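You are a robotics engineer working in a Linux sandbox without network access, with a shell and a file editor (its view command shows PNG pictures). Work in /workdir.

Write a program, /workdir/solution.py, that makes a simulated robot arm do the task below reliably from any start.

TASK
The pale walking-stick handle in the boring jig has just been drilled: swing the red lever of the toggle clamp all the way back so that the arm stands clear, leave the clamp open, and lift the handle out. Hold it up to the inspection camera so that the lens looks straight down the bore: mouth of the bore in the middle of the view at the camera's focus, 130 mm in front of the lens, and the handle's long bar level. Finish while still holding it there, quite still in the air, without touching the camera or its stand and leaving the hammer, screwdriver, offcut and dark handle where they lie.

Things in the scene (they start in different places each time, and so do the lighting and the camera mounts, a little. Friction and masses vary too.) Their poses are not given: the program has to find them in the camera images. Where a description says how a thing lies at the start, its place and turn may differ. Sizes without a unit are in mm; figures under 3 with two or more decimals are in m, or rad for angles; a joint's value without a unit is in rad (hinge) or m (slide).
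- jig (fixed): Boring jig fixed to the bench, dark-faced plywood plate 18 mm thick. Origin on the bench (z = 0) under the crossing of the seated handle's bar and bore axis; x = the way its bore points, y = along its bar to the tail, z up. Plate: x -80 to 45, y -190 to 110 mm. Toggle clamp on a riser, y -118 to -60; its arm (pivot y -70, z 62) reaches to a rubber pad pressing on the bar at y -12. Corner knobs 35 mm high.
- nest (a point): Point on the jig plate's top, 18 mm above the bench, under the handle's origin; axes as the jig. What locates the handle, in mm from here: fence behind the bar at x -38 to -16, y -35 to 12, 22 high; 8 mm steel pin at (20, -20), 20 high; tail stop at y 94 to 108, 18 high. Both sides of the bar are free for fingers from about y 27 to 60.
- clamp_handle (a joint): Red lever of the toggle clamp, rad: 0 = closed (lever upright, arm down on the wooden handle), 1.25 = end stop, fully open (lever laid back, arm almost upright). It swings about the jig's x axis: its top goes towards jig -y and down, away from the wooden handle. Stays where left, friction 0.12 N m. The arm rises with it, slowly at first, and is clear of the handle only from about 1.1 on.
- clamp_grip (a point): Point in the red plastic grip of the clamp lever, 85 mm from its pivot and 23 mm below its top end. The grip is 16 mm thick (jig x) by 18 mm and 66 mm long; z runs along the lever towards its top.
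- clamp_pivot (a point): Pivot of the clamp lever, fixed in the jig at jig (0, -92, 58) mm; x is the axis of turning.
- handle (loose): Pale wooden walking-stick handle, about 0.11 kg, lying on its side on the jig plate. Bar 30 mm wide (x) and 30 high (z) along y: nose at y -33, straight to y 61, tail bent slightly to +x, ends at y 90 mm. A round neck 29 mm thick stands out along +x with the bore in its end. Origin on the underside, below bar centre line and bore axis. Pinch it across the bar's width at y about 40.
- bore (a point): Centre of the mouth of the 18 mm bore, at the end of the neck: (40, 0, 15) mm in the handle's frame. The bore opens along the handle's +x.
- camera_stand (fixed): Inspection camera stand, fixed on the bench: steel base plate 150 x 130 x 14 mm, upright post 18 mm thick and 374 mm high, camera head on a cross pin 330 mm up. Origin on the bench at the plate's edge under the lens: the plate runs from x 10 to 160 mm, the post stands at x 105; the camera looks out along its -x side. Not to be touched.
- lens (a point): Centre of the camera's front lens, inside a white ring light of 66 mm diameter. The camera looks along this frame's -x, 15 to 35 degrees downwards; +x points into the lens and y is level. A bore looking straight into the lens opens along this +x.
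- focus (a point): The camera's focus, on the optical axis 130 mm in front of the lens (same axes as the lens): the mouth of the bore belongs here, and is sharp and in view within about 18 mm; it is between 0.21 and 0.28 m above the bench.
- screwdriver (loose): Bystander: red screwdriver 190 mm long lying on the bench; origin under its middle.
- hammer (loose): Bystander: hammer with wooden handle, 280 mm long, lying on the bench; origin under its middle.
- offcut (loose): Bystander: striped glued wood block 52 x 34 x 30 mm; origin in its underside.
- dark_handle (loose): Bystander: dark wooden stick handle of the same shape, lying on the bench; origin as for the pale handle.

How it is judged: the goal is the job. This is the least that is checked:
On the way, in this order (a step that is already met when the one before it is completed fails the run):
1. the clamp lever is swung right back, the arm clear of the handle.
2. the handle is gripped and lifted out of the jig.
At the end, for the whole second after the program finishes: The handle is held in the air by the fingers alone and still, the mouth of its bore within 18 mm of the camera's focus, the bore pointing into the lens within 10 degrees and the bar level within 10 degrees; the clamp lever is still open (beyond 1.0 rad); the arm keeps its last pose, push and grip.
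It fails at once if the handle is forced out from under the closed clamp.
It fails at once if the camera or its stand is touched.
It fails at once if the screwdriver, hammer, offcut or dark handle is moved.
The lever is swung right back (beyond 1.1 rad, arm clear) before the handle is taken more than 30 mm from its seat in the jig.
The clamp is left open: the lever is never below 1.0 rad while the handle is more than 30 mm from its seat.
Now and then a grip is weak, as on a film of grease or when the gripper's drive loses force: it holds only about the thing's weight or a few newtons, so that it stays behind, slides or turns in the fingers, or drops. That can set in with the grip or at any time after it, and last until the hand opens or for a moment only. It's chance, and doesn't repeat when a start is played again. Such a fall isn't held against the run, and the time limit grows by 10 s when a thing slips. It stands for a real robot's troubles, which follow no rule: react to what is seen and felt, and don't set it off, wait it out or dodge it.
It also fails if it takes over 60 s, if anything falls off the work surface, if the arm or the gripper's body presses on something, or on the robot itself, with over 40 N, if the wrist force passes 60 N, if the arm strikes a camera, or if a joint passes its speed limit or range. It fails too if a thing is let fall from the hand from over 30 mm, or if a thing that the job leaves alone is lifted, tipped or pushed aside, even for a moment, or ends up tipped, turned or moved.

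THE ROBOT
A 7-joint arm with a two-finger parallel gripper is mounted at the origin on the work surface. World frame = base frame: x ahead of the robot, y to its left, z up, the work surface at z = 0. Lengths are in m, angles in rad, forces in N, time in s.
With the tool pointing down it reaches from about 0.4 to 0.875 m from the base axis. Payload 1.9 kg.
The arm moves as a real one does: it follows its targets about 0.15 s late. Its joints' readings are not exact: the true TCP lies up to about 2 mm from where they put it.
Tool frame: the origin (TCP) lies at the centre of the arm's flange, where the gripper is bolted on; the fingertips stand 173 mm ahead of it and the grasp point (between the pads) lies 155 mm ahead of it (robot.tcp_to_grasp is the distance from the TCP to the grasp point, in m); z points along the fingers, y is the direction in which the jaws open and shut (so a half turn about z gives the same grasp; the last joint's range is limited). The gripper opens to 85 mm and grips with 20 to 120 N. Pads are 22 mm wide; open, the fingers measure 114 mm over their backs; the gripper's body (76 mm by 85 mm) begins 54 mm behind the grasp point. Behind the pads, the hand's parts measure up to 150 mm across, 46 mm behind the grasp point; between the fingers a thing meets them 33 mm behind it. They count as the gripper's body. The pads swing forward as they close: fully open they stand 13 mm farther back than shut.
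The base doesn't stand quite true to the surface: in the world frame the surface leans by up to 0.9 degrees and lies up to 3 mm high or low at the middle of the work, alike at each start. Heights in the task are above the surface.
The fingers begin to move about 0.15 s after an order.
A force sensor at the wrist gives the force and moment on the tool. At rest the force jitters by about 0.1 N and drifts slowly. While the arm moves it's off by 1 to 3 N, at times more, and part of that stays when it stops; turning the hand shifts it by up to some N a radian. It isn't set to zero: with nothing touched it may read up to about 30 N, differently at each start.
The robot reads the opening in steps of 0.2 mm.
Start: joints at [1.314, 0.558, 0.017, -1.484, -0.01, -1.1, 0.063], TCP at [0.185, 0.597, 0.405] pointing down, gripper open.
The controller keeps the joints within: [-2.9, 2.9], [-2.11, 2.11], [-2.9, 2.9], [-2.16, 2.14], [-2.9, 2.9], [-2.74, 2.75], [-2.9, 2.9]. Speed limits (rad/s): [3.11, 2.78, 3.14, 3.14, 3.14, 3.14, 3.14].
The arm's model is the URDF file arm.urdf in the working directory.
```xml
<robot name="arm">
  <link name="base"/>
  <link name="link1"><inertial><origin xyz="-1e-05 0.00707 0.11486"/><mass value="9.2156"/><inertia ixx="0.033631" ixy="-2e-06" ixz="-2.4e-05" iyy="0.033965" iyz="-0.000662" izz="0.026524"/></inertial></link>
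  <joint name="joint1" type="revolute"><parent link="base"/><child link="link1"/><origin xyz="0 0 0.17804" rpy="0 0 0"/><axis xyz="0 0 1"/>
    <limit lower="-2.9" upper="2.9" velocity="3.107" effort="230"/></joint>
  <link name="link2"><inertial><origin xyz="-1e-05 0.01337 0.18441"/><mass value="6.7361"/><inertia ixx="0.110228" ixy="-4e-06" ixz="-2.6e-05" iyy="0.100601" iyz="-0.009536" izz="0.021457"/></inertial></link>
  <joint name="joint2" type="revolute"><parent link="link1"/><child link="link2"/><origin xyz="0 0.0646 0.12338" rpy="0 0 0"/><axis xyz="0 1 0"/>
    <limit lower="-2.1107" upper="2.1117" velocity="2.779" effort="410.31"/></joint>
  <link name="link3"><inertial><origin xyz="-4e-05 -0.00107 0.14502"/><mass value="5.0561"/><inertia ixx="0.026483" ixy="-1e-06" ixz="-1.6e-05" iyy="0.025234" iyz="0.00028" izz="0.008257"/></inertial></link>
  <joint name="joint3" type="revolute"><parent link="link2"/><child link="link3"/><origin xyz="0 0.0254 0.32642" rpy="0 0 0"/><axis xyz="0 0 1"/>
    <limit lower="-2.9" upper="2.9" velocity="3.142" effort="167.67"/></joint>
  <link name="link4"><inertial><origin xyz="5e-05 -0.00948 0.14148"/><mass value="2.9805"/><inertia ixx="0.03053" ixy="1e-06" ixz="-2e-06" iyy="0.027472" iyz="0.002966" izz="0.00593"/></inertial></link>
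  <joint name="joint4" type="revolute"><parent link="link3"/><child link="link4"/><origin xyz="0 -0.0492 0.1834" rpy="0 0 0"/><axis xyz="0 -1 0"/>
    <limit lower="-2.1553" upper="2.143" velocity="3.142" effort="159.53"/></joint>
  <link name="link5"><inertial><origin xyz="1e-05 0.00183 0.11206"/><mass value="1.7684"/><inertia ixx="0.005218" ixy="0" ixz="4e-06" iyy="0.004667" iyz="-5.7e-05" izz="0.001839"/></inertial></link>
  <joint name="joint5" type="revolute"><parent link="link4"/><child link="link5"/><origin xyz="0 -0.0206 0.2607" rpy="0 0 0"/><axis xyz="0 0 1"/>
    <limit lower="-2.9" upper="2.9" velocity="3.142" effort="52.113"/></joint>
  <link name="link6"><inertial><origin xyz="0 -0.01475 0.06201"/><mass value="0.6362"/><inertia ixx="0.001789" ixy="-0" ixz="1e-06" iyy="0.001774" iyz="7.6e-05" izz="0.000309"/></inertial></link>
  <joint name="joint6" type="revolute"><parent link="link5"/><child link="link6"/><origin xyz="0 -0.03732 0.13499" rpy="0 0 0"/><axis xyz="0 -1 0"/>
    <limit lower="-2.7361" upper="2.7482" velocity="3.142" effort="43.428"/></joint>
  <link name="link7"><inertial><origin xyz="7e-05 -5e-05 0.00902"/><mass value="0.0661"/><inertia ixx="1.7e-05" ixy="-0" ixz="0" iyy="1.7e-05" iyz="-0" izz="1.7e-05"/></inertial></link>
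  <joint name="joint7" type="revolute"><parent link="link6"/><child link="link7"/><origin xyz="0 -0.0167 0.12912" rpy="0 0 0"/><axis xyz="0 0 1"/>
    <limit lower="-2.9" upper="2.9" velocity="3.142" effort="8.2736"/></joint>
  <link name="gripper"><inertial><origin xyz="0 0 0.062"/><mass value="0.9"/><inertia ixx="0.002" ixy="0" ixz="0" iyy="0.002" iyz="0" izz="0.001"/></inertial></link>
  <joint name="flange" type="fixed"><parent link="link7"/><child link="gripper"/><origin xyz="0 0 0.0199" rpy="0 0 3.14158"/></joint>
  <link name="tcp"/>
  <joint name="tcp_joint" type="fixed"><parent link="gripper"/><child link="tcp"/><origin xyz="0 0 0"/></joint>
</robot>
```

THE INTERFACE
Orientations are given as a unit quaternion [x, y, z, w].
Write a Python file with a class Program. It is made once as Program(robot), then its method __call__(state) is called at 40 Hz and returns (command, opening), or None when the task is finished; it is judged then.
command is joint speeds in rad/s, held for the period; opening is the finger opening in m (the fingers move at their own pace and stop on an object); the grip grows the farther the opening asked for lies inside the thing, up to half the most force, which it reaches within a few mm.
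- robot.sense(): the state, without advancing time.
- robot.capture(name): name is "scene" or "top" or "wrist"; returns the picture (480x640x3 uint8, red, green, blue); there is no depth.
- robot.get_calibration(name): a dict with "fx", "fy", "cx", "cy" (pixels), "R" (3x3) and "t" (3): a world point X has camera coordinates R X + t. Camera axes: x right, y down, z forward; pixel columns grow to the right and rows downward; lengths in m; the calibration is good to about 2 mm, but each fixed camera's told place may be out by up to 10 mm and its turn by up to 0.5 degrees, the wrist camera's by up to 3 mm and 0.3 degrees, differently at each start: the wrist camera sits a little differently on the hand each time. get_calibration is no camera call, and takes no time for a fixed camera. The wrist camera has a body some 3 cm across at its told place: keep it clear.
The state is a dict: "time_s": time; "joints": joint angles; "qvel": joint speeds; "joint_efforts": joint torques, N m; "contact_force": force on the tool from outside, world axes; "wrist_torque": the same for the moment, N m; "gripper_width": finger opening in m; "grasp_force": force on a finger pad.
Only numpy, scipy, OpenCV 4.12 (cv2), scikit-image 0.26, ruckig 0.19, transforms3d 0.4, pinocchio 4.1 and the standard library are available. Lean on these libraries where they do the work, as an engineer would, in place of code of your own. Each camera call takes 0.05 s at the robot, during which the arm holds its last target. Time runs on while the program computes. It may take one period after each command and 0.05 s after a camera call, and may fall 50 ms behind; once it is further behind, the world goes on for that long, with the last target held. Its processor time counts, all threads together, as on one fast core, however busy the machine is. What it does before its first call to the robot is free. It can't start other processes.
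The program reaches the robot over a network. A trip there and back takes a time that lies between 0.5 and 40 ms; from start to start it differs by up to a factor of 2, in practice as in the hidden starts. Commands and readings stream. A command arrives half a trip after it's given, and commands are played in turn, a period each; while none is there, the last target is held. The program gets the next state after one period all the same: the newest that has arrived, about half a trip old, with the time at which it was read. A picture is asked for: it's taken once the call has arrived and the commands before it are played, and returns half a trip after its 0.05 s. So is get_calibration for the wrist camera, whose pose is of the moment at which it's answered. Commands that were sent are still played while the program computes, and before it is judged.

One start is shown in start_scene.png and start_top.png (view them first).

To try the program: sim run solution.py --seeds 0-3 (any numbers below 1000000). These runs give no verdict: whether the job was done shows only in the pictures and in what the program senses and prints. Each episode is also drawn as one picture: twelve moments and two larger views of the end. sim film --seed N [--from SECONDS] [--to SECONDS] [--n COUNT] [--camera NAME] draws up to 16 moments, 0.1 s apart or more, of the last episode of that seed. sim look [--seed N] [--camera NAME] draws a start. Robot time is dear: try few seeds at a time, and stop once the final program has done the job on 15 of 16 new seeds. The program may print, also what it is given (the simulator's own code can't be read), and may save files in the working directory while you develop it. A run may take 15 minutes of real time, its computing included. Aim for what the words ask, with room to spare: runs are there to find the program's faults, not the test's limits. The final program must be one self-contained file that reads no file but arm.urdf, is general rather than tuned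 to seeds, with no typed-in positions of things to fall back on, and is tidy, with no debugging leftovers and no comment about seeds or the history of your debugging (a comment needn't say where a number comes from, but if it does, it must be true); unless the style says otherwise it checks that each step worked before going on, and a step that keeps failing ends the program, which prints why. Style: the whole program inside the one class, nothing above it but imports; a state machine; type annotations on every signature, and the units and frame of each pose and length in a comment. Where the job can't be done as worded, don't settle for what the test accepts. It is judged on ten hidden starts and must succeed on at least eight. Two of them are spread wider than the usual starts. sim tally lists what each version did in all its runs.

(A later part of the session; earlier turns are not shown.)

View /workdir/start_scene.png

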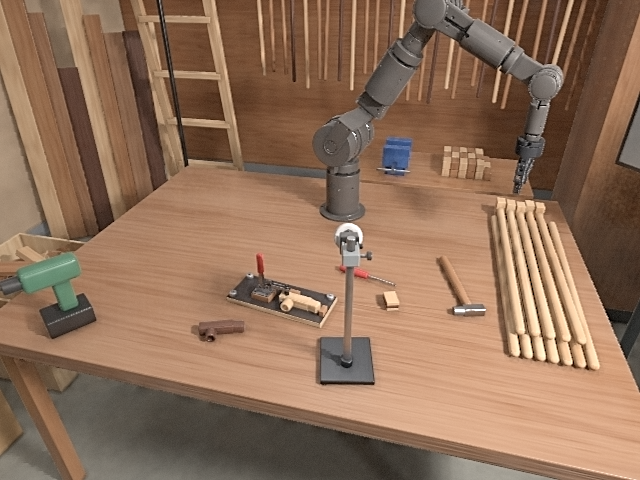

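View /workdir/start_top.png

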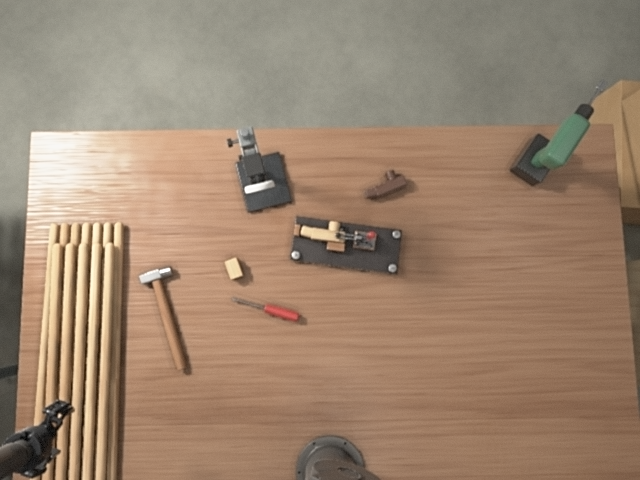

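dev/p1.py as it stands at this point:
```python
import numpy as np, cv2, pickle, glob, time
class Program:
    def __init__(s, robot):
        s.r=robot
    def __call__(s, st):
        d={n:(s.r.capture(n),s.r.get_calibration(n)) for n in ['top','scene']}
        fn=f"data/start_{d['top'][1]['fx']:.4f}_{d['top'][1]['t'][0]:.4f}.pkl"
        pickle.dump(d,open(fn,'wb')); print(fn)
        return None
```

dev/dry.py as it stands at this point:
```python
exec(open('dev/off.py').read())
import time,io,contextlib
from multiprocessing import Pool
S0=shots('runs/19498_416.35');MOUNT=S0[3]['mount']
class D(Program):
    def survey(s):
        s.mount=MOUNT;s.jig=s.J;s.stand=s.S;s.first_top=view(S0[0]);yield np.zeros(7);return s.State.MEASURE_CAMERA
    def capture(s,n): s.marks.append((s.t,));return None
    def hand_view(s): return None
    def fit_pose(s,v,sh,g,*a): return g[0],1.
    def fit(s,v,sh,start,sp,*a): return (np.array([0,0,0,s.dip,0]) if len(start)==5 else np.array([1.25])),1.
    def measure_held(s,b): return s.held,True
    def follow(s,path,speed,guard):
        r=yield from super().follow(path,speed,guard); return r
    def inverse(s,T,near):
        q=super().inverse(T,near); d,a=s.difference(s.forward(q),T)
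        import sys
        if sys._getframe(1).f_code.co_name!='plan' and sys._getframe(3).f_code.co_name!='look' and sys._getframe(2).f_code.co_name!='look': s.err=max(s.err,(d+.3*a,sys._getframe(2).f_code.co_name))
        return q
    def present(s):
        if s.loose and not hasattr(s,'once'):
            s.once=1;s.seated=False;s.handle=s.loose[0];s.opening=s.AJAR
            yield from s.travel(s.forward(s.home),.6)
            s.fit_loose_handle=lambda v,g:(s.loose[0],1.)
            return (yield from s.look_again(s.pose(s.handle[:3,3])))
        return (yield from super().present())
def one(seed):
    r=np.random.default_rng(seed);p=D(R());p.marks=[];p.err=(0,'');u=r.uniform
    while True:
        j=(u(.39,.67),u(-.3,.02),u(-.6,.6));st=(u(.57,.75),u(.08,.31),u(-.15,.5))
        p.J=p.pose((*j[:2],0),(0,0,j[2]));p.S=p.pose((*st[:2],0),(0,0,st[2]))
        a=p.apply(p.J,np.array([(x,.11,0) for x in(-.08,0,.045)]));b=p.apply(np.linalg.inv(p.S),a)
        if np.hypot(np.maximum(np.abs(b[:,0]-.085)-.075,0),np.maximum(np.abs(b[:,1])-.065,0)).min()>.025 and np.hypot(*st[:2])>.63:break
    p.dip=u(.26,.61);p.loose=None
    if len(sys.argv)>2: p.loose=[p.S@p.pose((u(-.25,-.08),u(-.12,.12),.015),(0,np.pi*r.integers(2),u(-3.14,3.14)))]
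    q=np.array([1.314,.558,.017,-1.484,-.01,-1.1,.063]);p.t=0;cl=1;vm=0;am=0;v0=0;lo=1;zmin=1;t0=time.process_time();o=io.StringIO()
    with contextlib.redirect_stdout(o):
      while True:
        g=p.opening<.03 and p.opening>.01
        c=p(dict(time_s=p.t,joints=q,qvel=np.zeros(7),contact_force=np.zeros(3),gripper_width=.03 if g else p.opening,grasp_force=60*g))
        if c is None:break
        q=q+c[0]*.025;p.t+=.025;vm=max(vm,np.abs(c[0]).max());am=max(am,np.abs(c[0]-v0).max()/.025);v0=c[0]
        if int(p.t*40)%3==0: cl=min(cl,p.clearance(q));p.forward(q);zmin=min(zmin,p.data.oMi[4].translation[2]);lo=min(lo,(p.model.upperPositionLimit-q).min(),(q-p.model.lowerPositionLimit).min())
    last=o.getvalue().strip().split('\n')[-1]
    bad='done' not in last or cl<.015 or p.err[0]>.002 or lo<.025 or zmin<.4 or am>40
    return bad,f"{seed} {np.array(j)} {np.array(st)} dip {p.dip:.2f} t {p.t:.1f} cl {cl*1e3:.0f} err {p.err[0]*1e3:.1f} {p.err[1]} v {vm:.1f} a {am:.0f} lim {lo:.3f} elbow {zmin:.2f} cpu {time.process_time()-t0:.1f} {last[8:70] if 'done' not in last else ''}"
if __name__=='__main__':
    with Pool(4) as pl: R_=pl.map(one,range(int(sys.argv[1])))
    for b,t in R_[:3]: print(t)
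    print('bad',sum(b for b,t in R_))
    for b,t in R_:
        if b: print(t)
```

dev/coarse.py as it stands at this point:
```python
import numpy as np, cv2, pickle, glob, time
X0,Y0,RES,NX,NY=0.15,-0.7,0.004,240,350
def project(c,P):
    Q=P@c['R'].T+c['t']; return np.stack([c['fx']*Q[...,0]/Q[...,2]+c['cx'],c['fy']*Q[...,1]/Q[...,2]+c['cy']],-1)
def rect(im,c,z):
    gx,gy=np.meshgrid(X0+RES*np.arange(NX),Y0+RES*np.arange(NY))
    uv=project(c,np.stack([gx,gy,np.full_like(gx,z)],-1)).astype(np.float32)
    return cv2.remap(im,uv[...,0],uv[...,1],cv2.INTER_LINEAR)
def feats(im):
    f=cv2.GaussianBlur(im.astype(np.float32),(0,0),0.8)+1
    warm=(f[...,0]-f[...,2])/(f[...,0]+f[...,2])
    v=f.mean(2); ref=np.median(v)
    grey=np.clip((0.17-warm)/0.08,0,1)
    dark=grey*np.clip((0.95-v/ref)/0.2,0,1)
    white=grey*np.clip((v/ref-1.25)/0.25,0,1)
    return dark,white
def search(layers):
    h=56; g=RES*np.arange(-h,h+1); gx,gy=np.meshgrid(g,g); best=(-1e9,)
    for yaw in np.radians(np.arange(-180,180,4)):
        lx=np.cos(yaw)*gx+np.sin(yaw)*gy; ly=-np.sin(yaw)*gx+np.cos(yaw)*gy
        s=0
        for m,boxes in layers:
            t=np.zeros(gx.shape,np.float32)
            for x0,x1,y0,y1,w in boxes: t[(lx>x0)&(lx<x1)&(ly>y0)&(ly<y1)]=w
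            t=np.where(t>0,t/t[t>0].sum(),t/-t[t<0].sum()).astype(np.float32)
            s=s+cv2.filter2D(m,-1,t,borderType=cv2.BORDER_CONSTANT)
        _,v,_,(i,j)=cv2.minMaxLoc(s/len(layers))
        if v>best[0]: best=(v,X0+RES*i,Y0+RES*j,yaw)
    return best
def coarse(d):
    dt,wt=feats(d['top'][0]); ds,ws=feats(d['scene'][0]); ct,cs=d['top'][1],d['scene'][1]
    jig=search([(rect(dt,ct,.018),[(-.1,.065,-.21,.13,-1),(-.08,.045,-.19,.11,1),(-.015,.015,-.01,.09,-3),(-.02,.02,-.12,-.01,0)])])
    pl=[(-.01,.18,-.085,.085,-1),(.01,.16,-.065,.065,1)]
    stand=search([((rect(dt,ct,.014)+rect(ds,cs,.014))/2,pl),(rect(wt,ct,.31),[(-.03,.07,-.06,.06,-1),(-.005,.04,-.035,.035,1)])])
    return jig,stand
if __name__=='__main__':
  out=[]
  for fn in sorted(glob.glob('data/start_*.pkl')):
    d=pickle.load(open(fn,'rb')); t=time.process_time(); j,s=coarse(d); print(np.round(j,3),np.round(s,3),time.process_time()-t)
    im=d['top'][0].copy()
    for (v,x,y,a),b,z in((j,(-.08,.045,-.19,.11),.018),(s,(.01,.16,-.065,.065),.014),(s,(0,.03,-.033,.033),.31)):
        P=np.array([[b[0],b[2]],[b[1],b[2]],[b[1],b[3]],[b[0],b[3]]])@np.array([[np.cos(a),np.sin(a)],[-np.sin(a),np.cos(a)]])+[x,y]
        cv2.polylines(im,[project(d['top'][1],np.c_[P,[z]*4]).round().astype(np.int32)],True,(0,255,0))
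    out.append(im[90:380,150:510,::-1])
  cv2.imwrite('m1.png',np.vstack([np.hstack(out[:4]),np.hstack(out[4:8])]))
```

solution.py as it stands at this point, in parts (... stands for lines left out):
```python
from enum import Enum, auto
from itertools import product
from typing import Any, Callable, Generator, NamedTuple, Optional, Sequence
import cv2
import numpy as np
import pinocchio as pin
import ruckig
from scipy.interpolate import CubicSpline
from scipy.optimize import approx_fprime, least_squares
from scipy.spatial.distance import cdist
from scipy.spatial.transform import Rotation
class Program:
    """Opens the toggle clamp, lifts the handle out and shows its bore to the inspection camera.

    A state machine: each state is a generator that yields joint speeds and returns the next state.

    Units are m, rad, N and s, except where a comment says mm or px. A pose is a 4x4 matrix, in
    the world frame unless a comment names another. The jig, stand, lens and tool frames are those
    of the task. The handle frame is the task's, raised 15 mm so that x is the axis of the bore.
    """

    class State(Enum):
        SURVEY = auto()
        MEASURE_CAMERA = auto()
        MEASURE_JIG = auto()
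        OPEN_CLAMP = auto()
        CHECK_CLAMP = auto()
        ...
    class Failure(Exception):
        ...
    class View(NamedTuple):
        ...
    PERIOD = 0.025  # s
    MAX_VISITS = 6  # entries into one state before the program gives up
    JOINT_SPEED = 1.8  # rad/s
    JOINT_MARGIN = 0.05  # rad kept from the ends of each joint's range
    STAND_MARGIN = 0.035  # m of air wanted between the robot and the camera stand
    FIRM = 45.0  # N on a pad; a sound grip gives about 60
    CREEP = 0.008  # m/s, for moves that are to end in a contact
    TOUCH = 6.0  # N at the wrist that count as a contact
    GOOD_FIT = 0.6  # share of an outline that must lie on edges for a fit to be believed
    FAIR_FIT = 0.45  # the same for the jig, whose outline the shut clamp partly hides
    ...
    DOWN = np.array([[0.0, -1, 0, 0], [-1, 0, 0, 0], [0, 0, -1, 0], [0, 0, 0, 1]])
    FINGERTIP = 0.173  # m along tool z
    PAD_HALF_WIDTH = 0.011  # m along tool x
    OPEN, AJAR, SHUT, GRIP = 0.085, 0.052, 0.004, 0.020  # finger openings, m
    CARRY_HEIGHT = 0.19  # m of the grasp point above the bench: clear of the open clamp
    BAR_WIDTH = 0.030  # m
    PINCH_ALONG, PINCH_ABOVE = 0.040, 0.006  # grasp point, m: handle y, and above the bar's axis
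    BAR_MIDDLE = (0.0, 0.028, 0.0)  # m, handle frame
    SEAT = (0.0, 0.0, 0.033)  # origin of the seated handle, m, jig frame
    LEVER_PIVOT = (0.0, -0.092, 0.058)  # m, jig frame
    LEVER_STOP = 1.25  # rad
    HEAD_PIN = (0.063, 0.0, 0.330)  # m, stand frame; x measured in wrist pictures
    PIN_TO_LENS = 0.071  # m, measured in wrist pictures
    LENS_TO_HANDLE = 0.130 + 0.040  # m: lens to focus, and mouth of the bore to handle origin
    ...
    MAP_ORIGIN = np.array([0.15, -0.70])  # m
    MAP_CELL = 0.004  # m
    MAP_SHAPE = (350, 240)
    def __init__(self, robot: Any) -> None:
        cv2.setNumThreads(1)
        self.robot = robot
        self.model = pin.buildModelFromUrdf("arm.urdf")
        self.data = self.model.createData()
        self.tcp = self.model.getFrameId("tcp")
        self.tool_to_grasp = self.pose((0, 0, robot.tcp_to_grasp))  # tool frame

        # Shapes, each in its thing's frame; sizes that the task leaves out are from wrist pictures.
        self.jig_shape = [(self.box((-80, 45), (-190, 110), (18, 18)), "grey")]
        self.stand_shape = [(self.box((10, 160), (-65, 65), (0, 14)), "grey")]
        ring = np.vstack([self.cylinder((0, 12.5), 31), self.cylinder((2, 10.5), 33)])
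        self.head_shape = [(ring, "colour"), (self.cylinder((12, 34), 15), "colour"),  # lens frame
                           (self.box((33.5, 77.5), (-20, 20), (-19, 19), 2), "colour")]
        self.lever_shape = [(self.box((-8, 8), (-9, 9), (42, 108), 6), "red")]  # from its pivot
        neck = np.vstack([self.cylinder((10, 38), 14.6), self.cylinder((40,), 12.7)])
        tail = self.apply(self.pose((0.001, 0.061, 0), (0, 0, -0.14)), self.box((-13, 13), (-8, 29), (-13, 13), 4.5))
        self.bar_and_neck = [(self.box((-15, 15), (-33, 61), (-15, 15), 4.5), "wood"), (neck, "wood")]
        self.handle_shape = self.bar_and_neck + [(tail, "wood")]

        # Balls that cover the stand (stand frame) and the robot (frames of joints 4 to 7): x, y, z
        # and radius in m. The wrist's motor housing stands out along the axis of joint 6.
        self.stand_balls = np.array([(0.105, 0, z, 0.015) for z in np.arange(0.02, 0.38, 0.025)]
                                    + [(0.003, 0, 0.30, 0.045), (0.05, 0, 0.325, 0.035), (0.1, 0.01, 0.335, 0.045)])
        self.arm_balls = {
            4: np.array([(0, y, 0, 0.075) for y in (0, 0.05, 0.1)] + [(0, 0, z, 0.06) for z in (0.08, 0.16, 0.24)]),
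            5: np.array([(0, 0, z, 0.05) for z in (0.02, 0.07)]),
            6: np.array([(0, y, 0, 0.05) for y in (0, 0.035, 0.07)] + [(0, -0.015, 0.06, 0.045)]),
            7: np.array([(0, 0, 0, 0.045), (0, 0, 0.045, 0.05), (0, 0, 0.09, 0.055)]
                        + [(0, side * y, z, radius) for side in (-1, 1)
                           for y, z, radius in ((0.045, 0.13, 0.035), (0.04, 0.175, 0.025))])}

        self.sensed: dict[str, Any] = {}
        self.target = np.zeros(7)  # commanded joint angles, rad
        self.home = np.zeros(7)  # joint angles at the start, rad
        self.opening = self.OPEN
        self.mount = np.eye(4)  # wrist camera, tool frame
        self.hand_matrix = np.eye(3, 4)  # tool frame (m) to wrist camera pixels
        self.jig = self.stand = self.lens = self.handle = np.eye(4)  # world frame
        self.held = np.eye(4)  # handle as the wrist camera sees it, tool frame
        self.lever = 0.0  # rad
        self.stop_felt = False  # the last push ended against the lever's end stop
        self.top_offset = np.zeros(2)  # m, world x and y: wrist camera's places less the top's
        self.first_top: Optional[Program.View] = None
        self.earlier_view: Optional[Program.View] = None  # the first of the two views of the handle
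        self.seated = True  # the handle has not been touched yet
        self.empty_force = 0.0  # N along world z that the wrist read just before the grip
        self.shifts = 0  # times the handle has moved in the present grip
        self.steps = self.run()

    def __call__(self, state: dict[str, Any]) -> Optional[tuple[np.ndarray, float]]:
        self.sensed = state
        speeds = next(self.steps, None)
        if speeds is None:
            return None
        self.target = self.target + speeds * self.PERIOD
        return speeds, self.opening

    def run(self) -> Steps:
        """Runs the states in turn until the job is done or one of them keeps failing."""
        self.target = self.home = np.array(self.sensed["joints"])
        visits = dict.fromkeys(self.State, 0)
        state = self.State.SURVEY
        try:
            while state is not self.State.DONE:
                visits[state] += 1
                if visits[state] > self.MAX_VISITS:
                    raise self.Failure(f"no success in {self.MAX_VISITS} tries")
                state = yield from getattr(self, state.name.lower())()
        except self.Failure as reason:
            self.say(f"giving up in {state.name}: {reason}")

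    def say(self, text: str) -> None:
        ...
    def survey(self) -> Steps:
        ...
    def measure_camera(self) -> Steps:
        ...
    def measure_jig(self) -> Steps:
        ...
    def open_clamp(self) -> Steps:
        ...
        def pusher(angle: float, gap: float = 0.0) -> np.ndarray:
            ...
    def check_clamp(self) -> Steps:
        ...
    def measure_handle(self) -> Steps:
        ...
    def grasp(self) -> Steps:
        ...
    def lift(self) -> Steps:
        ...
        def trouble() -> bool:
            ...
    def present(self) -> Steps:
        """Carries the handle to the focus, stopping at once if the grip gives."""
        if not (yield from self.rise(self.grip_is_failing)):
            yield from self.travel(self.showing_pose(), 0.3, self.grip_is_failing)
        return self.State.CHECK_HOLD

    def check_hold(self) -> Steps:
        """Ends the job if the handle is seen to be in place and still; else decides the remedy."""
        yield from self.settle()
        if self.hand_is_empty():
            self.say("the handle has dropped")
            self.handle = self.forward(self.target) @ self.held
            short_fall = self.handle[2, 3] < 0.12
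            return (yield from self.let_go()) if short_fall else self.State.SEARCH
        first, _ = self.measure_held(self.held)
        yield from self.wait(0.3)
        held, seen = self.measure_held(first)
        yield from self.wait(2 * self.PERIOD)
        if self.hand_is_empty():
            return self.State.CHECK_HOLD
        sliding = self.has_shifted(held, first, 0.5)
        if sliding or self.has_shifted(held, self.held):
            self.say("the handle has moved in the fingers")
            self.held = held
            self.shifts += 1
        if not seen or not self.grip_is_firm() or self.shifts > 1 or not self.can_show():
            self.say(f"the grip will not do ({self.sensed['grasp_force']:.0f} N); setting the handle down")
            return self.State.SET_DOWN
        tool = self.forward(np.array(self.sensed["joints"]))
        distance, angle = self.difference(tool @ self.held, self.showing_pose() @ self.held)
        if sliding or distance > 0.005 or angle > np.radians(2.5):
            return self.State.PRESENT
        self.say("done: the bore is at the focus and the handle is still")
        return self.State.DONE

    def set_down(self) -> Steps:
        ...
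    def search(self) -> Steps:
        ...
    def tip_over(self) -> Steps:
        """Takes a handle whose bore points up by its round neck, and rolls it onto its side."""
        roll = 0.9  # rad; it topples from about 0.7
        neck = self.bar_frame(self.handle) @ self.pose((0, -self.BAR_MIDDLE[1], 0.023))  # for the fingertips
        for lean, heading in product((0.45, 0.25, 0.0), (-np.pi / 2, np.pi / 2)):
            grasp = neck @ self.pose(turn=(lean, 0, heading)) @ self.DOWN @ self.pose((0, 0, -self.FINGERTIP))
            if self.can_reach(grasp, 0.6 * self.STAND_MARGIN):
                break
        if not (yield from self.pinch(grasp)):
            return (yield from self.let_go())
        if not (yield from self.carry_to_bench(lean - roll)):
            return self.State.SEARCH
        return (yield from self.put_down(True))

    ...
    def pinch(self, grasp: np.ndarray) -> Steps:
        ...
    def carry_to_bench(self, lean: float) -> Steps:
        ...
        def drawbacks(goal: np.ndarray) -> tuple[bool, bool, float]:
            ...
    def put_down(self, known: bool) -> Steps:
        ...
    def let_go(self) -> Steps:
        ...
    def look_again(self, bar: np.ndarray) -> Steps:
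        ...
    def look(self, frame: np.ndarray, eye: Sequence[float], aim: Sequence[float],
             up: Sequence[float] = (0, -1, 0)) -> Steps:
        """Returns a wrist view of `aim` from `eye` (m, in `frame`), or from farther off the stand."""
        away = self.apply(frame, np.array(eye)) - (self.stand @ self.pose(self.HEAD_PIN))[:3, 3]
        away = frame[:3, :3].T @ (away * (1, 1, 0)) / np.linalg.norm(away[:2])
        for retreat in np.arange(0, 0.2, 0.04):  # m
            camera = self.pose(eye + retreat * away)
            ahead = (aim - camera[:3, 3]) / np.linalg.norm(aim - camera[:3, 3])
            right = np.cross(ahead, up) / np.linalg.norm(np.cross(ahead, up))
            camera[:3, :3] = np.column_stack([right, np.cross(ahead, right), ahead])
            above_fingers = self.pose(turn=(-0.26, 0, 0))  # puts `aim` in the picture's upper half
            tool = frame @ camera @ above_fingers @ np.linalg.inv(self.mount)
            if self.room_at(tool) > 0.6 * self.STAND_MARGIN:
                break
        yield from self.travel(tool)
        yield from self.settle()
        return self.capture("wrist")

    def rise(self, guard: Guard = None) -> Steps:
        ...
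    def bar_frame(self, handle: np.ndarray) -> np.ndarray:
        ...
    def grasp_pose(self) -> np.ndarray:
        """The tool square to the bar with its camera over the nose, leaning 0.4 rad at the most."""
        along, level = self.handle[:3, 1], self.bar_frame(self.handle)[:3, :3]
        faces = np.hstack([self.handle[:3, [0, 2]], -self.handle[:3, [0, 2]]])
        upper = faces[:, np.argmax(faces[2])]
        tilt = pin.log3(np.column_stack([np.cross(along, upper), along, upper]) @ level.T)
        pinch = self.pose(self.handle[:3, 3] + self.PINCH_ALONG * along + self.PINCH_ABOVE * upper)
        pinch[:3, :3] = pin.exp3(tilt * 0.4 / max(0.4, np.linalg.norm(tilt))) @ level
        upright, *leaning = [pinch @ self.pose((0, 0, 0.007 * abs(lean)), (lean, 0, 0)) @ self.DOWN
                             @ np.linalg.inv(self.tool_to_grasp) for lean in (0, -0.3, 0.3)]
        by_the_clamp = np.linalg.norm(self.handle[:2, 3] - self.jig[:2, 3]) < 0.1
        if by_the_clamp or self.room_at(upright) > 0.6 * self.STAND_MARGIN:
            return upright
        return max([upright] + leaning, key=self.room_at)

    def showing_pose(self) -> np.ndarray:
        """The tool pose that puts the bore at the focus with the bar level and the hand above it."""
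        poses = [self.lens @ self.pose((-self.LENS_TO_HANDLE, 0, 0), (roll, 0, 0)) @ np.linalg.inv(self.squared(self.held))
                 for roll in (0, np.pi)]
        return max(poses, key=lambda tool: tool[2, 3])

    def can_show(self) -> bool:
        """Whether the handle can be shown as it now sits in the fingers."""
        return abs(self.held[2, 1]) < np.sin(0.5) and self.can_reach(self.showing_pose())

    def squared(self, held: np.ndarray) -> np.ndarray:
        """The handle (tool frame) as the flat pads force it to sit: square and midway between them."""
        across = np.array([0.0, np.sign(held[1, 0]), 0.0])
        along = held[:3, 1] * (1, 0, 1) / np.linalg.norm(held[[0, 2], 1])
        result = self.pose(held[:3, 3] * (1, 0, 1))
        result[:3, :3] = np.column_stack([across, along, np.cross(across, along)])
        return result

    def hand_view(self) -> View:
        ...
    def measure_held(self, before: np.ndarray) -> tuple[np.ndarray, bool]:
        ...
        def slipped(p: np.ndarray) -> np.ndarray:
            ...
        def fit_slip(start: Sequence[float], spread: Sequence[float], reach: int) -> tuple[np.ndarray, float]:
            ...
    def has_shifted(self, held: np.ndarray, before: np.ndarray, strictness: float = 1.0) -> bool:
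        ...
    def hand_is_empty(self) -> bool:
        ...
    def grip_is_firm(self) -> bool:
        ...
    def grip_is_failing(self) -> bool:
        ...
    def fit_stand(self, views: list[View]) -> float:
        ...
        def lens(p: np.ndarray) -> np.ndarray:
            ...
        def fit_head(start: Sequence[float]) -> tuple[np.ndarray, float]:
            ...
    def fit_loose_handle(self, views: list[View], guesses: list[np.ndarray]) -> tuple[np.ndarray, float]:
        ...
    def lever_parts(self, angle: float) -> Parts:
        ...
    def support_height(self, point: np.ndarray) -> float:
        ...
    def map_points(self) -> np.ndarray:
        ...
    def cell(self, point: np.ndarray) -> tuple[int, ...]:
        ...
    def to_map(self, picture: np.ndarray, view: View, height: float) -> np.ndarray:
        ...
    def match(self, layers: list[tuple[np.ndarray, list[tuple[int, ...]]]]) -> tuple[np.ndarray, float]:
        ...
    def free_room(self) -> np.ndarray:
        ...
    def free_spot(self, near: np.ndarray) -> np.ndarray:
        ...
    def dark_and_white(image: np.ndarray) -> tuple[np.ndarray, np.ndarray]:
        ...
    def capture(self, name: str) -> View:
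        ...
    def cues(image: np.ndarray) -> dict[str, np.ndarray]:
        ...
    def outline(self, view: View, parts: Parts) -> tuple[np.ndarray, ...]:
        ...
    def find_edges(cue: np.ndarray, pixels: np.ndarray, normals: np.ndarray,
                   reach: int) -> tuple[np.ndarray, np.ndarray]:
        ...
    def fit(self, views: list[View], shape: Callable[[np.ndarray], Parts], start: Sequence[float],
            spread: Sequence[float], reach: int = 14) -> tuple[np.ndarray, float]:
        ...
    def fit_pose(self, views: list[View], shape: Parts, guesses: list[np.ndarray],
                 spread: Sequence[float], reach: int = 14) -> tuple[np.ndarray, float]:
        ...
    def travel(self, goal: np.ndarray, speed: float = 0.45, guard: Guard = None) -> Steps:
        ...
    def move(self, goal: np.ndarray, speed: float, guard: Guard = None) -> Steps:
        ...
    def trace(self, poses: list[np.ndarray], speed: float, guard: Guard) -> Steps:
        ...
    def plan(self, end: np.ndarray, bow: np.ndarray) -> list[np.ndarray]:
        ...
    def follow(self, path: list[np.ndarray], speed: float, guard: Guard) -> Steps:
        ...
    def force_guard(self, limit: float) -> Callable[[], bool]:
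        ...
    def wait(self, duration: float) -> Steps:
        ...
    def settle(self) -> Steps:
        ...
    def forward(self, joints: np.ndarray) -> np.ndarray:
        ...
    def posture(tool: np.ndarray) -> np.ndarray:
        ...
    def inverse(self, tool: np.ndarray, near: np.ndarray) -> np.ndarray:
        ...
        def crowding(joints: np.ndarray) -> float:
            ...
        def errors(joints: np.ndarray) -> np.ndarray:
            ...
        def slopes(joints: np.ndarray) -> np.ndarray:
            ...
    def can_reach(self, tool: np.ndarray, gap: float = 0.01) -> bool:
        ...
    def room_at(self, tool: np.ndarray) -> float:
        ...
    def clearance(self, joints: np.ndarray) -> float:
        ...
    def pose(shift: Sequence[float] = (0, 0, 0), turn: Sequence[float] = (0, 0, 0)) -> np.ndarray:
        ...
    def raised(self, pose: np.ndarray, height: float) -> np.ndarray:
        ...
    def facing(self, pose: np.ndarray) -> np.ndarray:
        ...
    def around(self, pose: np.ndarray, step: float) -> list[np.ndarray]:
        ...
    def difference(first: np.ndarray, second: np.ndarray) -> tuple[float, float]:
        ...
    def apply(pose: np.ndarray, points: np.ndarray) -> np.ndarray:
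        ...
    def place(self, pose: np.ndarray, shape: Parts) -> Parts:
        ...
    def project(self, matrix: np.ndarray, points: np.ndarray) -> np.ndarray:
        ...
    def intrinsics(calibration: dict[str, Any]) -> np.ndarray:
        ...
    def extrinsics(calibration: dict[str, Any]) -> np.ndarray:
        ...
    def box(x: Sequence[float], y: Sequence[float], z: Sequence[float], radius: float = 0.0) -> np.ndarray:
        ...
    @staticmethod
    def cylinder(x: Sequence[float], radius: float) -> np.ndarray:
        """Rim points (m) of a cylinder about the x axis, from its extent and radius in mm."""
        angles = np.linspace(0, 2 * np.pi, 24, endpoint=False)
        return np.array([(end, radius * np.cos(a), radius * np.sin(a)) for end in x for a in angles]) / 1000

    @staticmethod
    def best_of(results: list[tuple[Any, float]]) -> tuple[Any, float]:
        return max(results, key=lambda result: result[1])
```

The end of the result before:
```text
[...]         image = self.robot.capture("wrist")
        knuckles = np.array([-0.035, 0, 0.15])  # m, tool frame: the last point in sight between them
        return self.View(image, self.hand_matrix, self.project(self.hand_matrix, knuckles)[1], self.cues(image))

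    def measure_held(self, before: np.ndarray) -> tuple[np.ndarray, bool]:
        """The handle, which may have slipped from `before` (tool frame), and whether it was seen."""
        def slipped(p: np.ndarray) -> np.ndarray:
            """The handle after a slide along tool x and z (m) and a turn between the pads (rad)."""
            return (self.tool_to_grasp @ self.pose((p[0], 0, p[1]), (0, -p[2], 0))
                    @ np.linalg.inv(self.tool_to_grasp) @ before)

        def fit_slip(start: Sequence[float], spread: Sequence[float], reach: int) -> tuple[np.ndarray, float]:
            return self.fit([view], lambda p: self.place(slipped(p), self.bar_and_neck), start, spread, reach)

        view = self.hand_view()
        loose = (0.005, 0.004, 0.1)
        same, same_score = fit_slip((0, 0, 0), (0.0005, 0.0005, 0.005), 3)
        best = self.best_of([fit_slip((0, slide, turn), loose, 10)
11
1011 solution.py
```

```bash
cd /workdir; grep -o '^    def [a-z_]*' solution.py | sort | uniq -d; awk 'length>115 {print NR": "$0}' solution.py; sed -n '560,1011p' solution.py | grep -n 'def ' | wc -l; sed -i 's/np.hypot(\*st\[:2\])>.63/np.hypot(*st[:2])>.59/; s/u(.57,.75),u(.08,.31)/u(.56,.70),u(.06,.31)/' dev/dry.py; OMP_NUM_THREADS=1 python dev/dry.py 160; sim run dev/p1.py --seeds 100-123 | grep -c pkl
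```

```text
102:         tail = self.apply(self.pose((0.001, 0.061, 0), (0, 0, -0.14)), self.box((-13, 13), (-8, 29), (-13, 13), 4.5))
109:                                     + [(0.003, 0, 0.30, 0.045), (0.05, 0, 0.325, 0.035), (0.1, 0.01, 0.335, 0.045)])
111:             4: np.array([(0, y, 0, 0.075) for y in (0, 0.05, 0.1)] + [(0, 0, z, 0.06) for z in (0.08, 0.16, 0.24)]),
242:         self.say(f"lever at {angle[0]:.2f} rad (fit {score:.2f}), end stop {'felt' if self.stop_felt else 'not felt'}")
405:             self.say(f"poor grip: {1000 * self.sensed['gripper_width']:.1f} mm, {self.sensed['grasp_force']:.0f} N")
525:         poses = [self.lens @ self.pose((-self.LENS_TO_HANDLE, 0, 0), (roll, 0, 0)) @ np.linalg.inv(self.squared(self.held))
609:         starts = [self.raised(pose, rise) @ self.pose(self.BAR_MIDDLE, turn) @ self.pose(-np.array(self.BAR_MIDDLE))
612:         propped, propped_score = self.fit_pose(views, self.handle_shape, starts, (0.01, 0.01, 0.01, 0.2, 0.3, 0.15))
698:         return self.View(image, self.intrinsics(calibration) @ self.extrinsics(calibration), rows, self.cues(image))
721:             hulls.append((first + order, pixels[order], sides, lengths, sides[:, ::-1] * (1, -1) / lengths[:, None]))
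939:         centres = [self.apply(self.data.oMi[joint].homogeneous, balls[:, :3]) for joint, balls in self.arm_balls.items()]
53
0 [ 0.57 -0.21 -0.55] [0.56 0.26 0.44] dip 0.47 t 22.3 cl 57 err 0.1 present v 1.7 a 5 lim 0.050 elbow 0.65 cpu 0.4 
1 [ 0.53  0.   -0.43] [0.69 0.14 0.13] dip 0.55 t 21.1 cl 52 err 0.0 present v 1.8 a 6 lim 0.062 elbow 0.68 cpu 0.3 
2 [ 0.46 -0.2   0.38] [0.57 0.21 0.32] dip 0.33 t 22.1 cl 67 err 0.1 present v 1.7 a 5 lim 0.050 elbow 0.68 cpu 0.3 
bad 6
76 [0.62 0.02 0.22] [0.66 0.08 0.05] dip 0.46 t 14.3 cl 25 err 0.8 pinch v 1.8 a 11 lim 0.260 elbow 0.66 cpu 0.4  giving up in GRASP: the handle lies out of reach or too close
89 [ 0.55 -0.05  0.28] [0.56 0.2  0.44] dip 0.53 t 121.0 cl 32 err 11.9 present v 1.8 a 6 lim 0.050 elbow 0.67 cpu 2.8  giving up in MEASURE_HANDLE: no success in 6 tries
104 [ 0.62 -0.08 -0.34] [0.58 0.15 0.34] dip 0.52 t 21.7 cl 35 err 3.9 present v 1.8 a 6 lim 0.050 elbow 0.64 cpu 0.3 
123 [ 0.58 -0.28 -0.34] [0.59 0.1  0.38] dip 0.58 t 138.5 cl 33 err 28.7 present v 1.8 a 7 lim 0.050 elbow 0.64 cpu 2.5  giving up in MEASURE_HANDLE: no success in 6 tries
125 [ 0.63 -0.14 -0.13] [0.59 0.09 0.36] dip 0.54 t 135.0 cl 32 err 15.5 present v 1.8 a 8 lim 0.050 elbow 0.64 cpu 2.5  giving up in MEASURE_HANDLE: no success in 6 tries
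128 [ 0.57 -0.15 -0.08] [0.62 0.08 0.23] dip 0.58 t 21.6 cl 28 err 2.2 present v 1.8 a 19 lim 0.050 elbow 0.67 cpu 0.3 
24
```

```bash
cd /workdir; python - <<'E'
exec(open('dev/ed.py').read())
a=s.index("        upright, *leaning =");b=s.index("    def squared(")
s=s[:a]+'''        by_the_clamp = np.linalg.norm(self.handle[:2, 3] - self.jig[:2, 3]) < 0.1
        options = []
        for lean in (0, -0.25, -0.45) if by_the_clamp else (0, -0.25, 0.3, -0.45):  # rad; towards the nose
            tool = (pinch @ self.pose((0, 0, 0.007 * abs(lean)), (lean, 0, 0)) @ self.DOWN
                    @ np.linalg.inv(self.tool_to_grasp))
            merits = (self.can_reach(tool, 0.0), self.can_show(np.linalg.inv(tool) @ self.handle),
                      min(self.room_at(tool), self.ROOMY))
            options.append((tool, merits))
            if merits == (True, True, self.ROOMY):
                break
        return self.best_of(options)[0]

    def showing_pose(self, held: np.ndarray) -> np.ndarray:
        """The tool pose that puts the bore at the focus with the bar level and the hand above it."""
        to_tool = np.linalg.inv(self.squared(held))
        poses = [self.lens @ self.pose((-self.LENS_TO_HANDLE, 0, 0), (roll, 0, 0)) @ to_tool for roll in (0, np.pi)]
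        return max(poses, key=lambda tool: tool[2, 3])

    def can_show(self, held: np.ndarray) -> bool:
        """Whether the handle can be shown when it sits at `held` (tool frame)."""
        return abs(held[2, 1]) < np.sin(0.55) and self.can_reach(self.showing_pose(held))

'''+s[b:]
rep("# rad; towards the nose","# rad, + to the nose")
rep('''"""The tool square to the bar with its camera over the nose, leaning 0.4 rad at the most."""''','''"""The tool square to the bar, its camera over the nose; leaning if reach or room call for it."""''')
rep("        pinch[:3, :3] = pin.exp3(tilt * 0.4 / max(0.4, np.linalg.norm(tilt))) @ level\n","        pinch[:3, :3] = pin.exp3(tilt * 0.4 / max(0.4, np.linalg.norm(tilt))) @ level  # tilted 0.4 rad at most\n")
rep("self.showing_pose()","self.showing_pose(self.held)",0)
rep("self.can_show()","self.can_show(self.held)")
rep("0.6 * self.STAND_MARGIN","self.ROOMY",0)
rep('''    FIRM =''','''    ROOMY = 0.02  # m of that air below which another pose is looked for
    FIRM =''')
rep("def best_of(results: list[tuple[Any, float]]) -> tuple[Any, float]:","def best_of(results: list[tuple[Any, Any]]) -> tuple[Any, Any]:\n        \"\"\"Of pairs of a thing and its score, the one that scores highest.\"\"\"")
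rep("        tail = self.apply(self.pose((0.001, 0.061, 0), (0, 0, -0.14)), self.box((-13, 13), (-8, 29), (-13, 13), 4.5))","        bend = self.pose((0.001, 0.061, 0), (0, 0, -0.14))  # the tail's root, handle frame\n        tail = self.apply(bend, self.box((-13, 13), (-8, 29), (-13, 13), 4.5))")
rep('''        self.stand_balls = np.array([(0.105, 0, z, 0.015) for z in np.arange(0.02, 0.38, 0.025)]
                                    + [(0.003, 0, 0.30, 0.045), (0.05, 0, 0.325, 0.035), (0.1, 0.01, 0.335, 0.045)])
''','''        post = [(0.105, 0, z, 0.015) for z in np.arange(0.02, 0.38, 0.025)]
        head = [(0.003, 0, 0.30, 0.045), (0.05, 0, 0.325, 0.035), (0.1, 0.01, 0.335, 0.045)]
        self.stand_balls = np.array(post + head)
''')
rep("(0, 0.05, 0.1)] + [(0, 0, z","(0, 0.05, 0.1)]\n                        + [(0, 0, z")
rep('''        self.say(f"lever at {angle[0]:.2f} rad (fit {score:.2f}), end stop {'felt' if self.stop_felt else 'not felt'}")''','''        self.say(f"lever at {angle[0]:.2f} rad (fit {score:.2f}, end stop felt: {self.stop_felt})")''')
rep('''            self.say(f"poor grip: {1000 * self.sensed['gripper_width']:.1f} mm, {self.sensed['grasp_force']:.0f} N")''','''            self.say(f"poor grip: {self.sensed['gripper_width']:.4f} m, {self.sensed['grasp_force']:.0f} N")''')
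rep('''        starts = [self.raised(pose, rise) @ self.pose(self.BAR_MIDDLE, turn) @ self.pose(-np.array(self.BAR_MIDDLE))
''','''        starts = [self.raised(pose, rise) @ self.pose(self.BAR_MIDDLE, turn) @ self.pose(-self.BAR_MIDDLE)
''')
rep("np.array(self.BAR_MIDDLE)","self.BAR_MIDDLE",0)
rep("BAR_MIDDLE = (0.0, 0.028, 0.0)","BAR_MIDDLE = np.array([0.0, 0.028, 0.0])")
rep("self.handle_shape, starts, (0.01,","self.handle_shape, starts,\n                                               (0.01,")
rep("        return self.View(image, self.intrinsics(calibration) @ self.extrinsics(calibration), rows, self.cues(image))","        matrix = self.intrinsics(calibration) @ self.extrinsics(calibration)\n        return self.View(image, matrix, rows, self.cues(image))")
rep("            hulls.append((first + order, pixels[order], sides, lengths, sides[:, ::-1] * (1, -1) / lengths[:, None]))","            normals = sides[:, ::-1] * (1, -1) / lengths[:, None]\n            hulls.append((first + order, pixels[order], sides, lengths, normals))")
rep("balls[:, :3]) for joint, balls in","balls[:, :3])\n                   for joint, balls in")
rep("        poses = [self.lens @ self.pose((-self.LENS_TO_HANDLE, 0, 0), (roll, 0, 0)) @ to_tool for roll in (0, np.pi)]","        poses = [self.lens @ self.pose((-self.LENS_TO_HANDLE, 0, 0), (roll, 0, 0)) @ to_tool\n                 for roll in (0, np.pi)]")
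rep("""    def run(self) -> Steps:""","""    def run(self) -> Steps:""")
rep("of the task. The handle frame is the task's, raised 15 mm so that x is the axis of the bore.\n","of the task. The handle frame is the task's, raised 15 mm so that x is the axis of the bore.\n    The sizes given to `box` and `cylinder` are in mm, and a fit's `spread` is in m and rad.\n")
save()
E
export OMP_NUM_THREADS=1; python dev/dry.py 160; python dev/dry.py 80 loose; python - <<'E'
exec(open('dev/off.py').read())
out=[];rows=[]
class Rb:
    tcp_to_grasp=.1547
    def capture(s,n): return s.d[n][0]
    def get_calibration(s,n): return s.d['top' if n=='wrist' else n][1]
for fn in sorted(glob.glob('data/start_*')):
    r=Rb();r.d=pickle.load(open(fn,'rb'));p=Program(r);p.sensed=dict(joints=np.zeros(7),time_s=0);q=[];m=p.match
    p.match=lambda l:(lambda x:(q.append(x[1]),x)[1])(m(l));list(p.survey())
    f=lambda T:[T[0,3],T[1,3],np.arctan2(T[1,0],T[0,0])];rows.append(f(p.jig)+f(p.stand)+q)
    out.append(draw(p.first_top,p.place(p.jig,p.jig_shape)+p.place(p.stand,p.stand_shape),1,(160,100,520,380)))
rows=np.array(rows);print(rows.min(0),rows.max(0),np.hypot(rows[:,3],rows[:,4]).min(),np.sort(rows[:,-1])[:5],np.sort(rows[:,-2])[:5],sep='\n');mont(out,6)
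E
```

View /workdir/m1.png

```text
0 [ 0.57 -0.21 -0.55] [0.56 0.26 0.44] dip 0.47 t 22.3 cl 57 err 0.1 present v 1.7 a 5 lim 0.050 elbow 0.65 cpu 0.4 
1 [ 0.53  0.   -0.43] [0.69 0.14 0.13] dip 0.55 t 21.1 cl 52 err 0.0 present v 1.8 a 6 lim 0.062 elbow 0.68 cpu 0.3 
2 [ 0.46 -0.2   0.38] [0.57 0.21 0.32] dip 0.33 t 22.1 cl 67 err 0.1 present v 1.7 a 5 lim 0.050 elbow 0.68 cpu 0.4 
bad 5
89 [ 0.55 -0.05  0.28] [0.56 0.2  0.44] dip 0.53 t 21.6 cl 14 err 11.9 can_show v 1.9 a 43 lim 0.047 elbow 0.62 cpu 0.5 
104 [ 0.62 -0.08 -0.34] [0.58 0.15 0.34] dip 0.52 t 21.7 cl 35 err 3.9 can_show v 1.8 a 6 lim 0.050 elbow 0.64 cpu 0.4 
123 [ 0.58 -0.28 -0.34] [0.59 0.1  0.38] dip 0.58 t 43.2 cl 33 err 39.9 can_show v 1.8 a 7 lim 0.050 elbow 0.64 cpu 0.8 
125 [ 0.63 -0.14 -0.13] [0.59 0.09 0.36] dip 0.54 t 39.7 cl 32 err 29.1 can_show v 1.8 a 8 lim 0.050 elbow 0.64 cpu 0.9 
128 [ 0.57 -0.15 -0.08] [0.62 0.08 0.23] dip 0.58 t 21.6 cl 28 err 2.2 can_show v 1.8 a 19 lim 0.050 elbow 0.67 cpu 0.4 
0 [ 0.57 -0.21 -0.55] [0.56 0.26 0.44] dip 0.47 t 33.4 cl 32 err 0.1 can_show v 1.8 a 5 lim 0.050 elbow 0.65 cpu 0.8 
1 [ 0.53  0.   -0.43] [0.69 0.14 0.13] dip 0.55 t 32.7 cl 61 err 0.0 present v 1.8 a 5 lim 0.050 elbow 0.68 cpu 0.7 
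2 [ 0.46 -0.2   0.38] [0.57 0.21 0.32] dip 0.33 t 32.1 cl 68 err 0.5 pinch v 2.0 a 38 lim 0.045 elbow 0.56 cpu 0.7 
bad 5
15 [ 0.58 -0.04 -0.19] [ 0.57  0.2  -0.05] dip 0.51 t 33.3 cl 27 err 0.1 pinch v 2.1 a 41 lim 0.050 elbow 0.66 cpu 1.0 
21 [ 0.61 -0.11  0.25] [0.57 0.22 0.49] dip 0.41 t 34.2 cl 55 err 32.9 grasp_pose v 1.8 a 6 lim 0.050 elbow 0.64 cpu 0.9 
32 [ 0.43 -0.12 -0.15] [0.61 0.23 0.48] dip 0.60 t 34.4 cl 32 err 29.3 can_show v 2.1 a 35 lim 0.048 elbow 0.69 cpu 0.7 
76 [0.62 0.02 0.22] [0.66 0.08 0.05] dip 0.46 t 35.6 cl 1 err 1.1 grasp_pose v 2.1 a 31 lim 0.050 elbow 0.54 cpu 1.4 
77 [ 0.61 -0.12 -0.31] [0.61 0.14 0.1 ] dip 0.54 t 33.5 cl 39 err 2.4 pinch v 1.8 a 6 lim 0.050 elbow 0.39 cpu 0.9 
[ 0.42 -0.31 -0.7   0.59  0.    0.    0.53  0.4 ]
[ 0.64 -0.01  0.56  0.75  0.3   0.42  0.76  0.6 ]
0.6052206209309131
[0.4  0.42 0.42 0.42 0.43]
[0.53 0.56 0.61 0.62 0.62]
```

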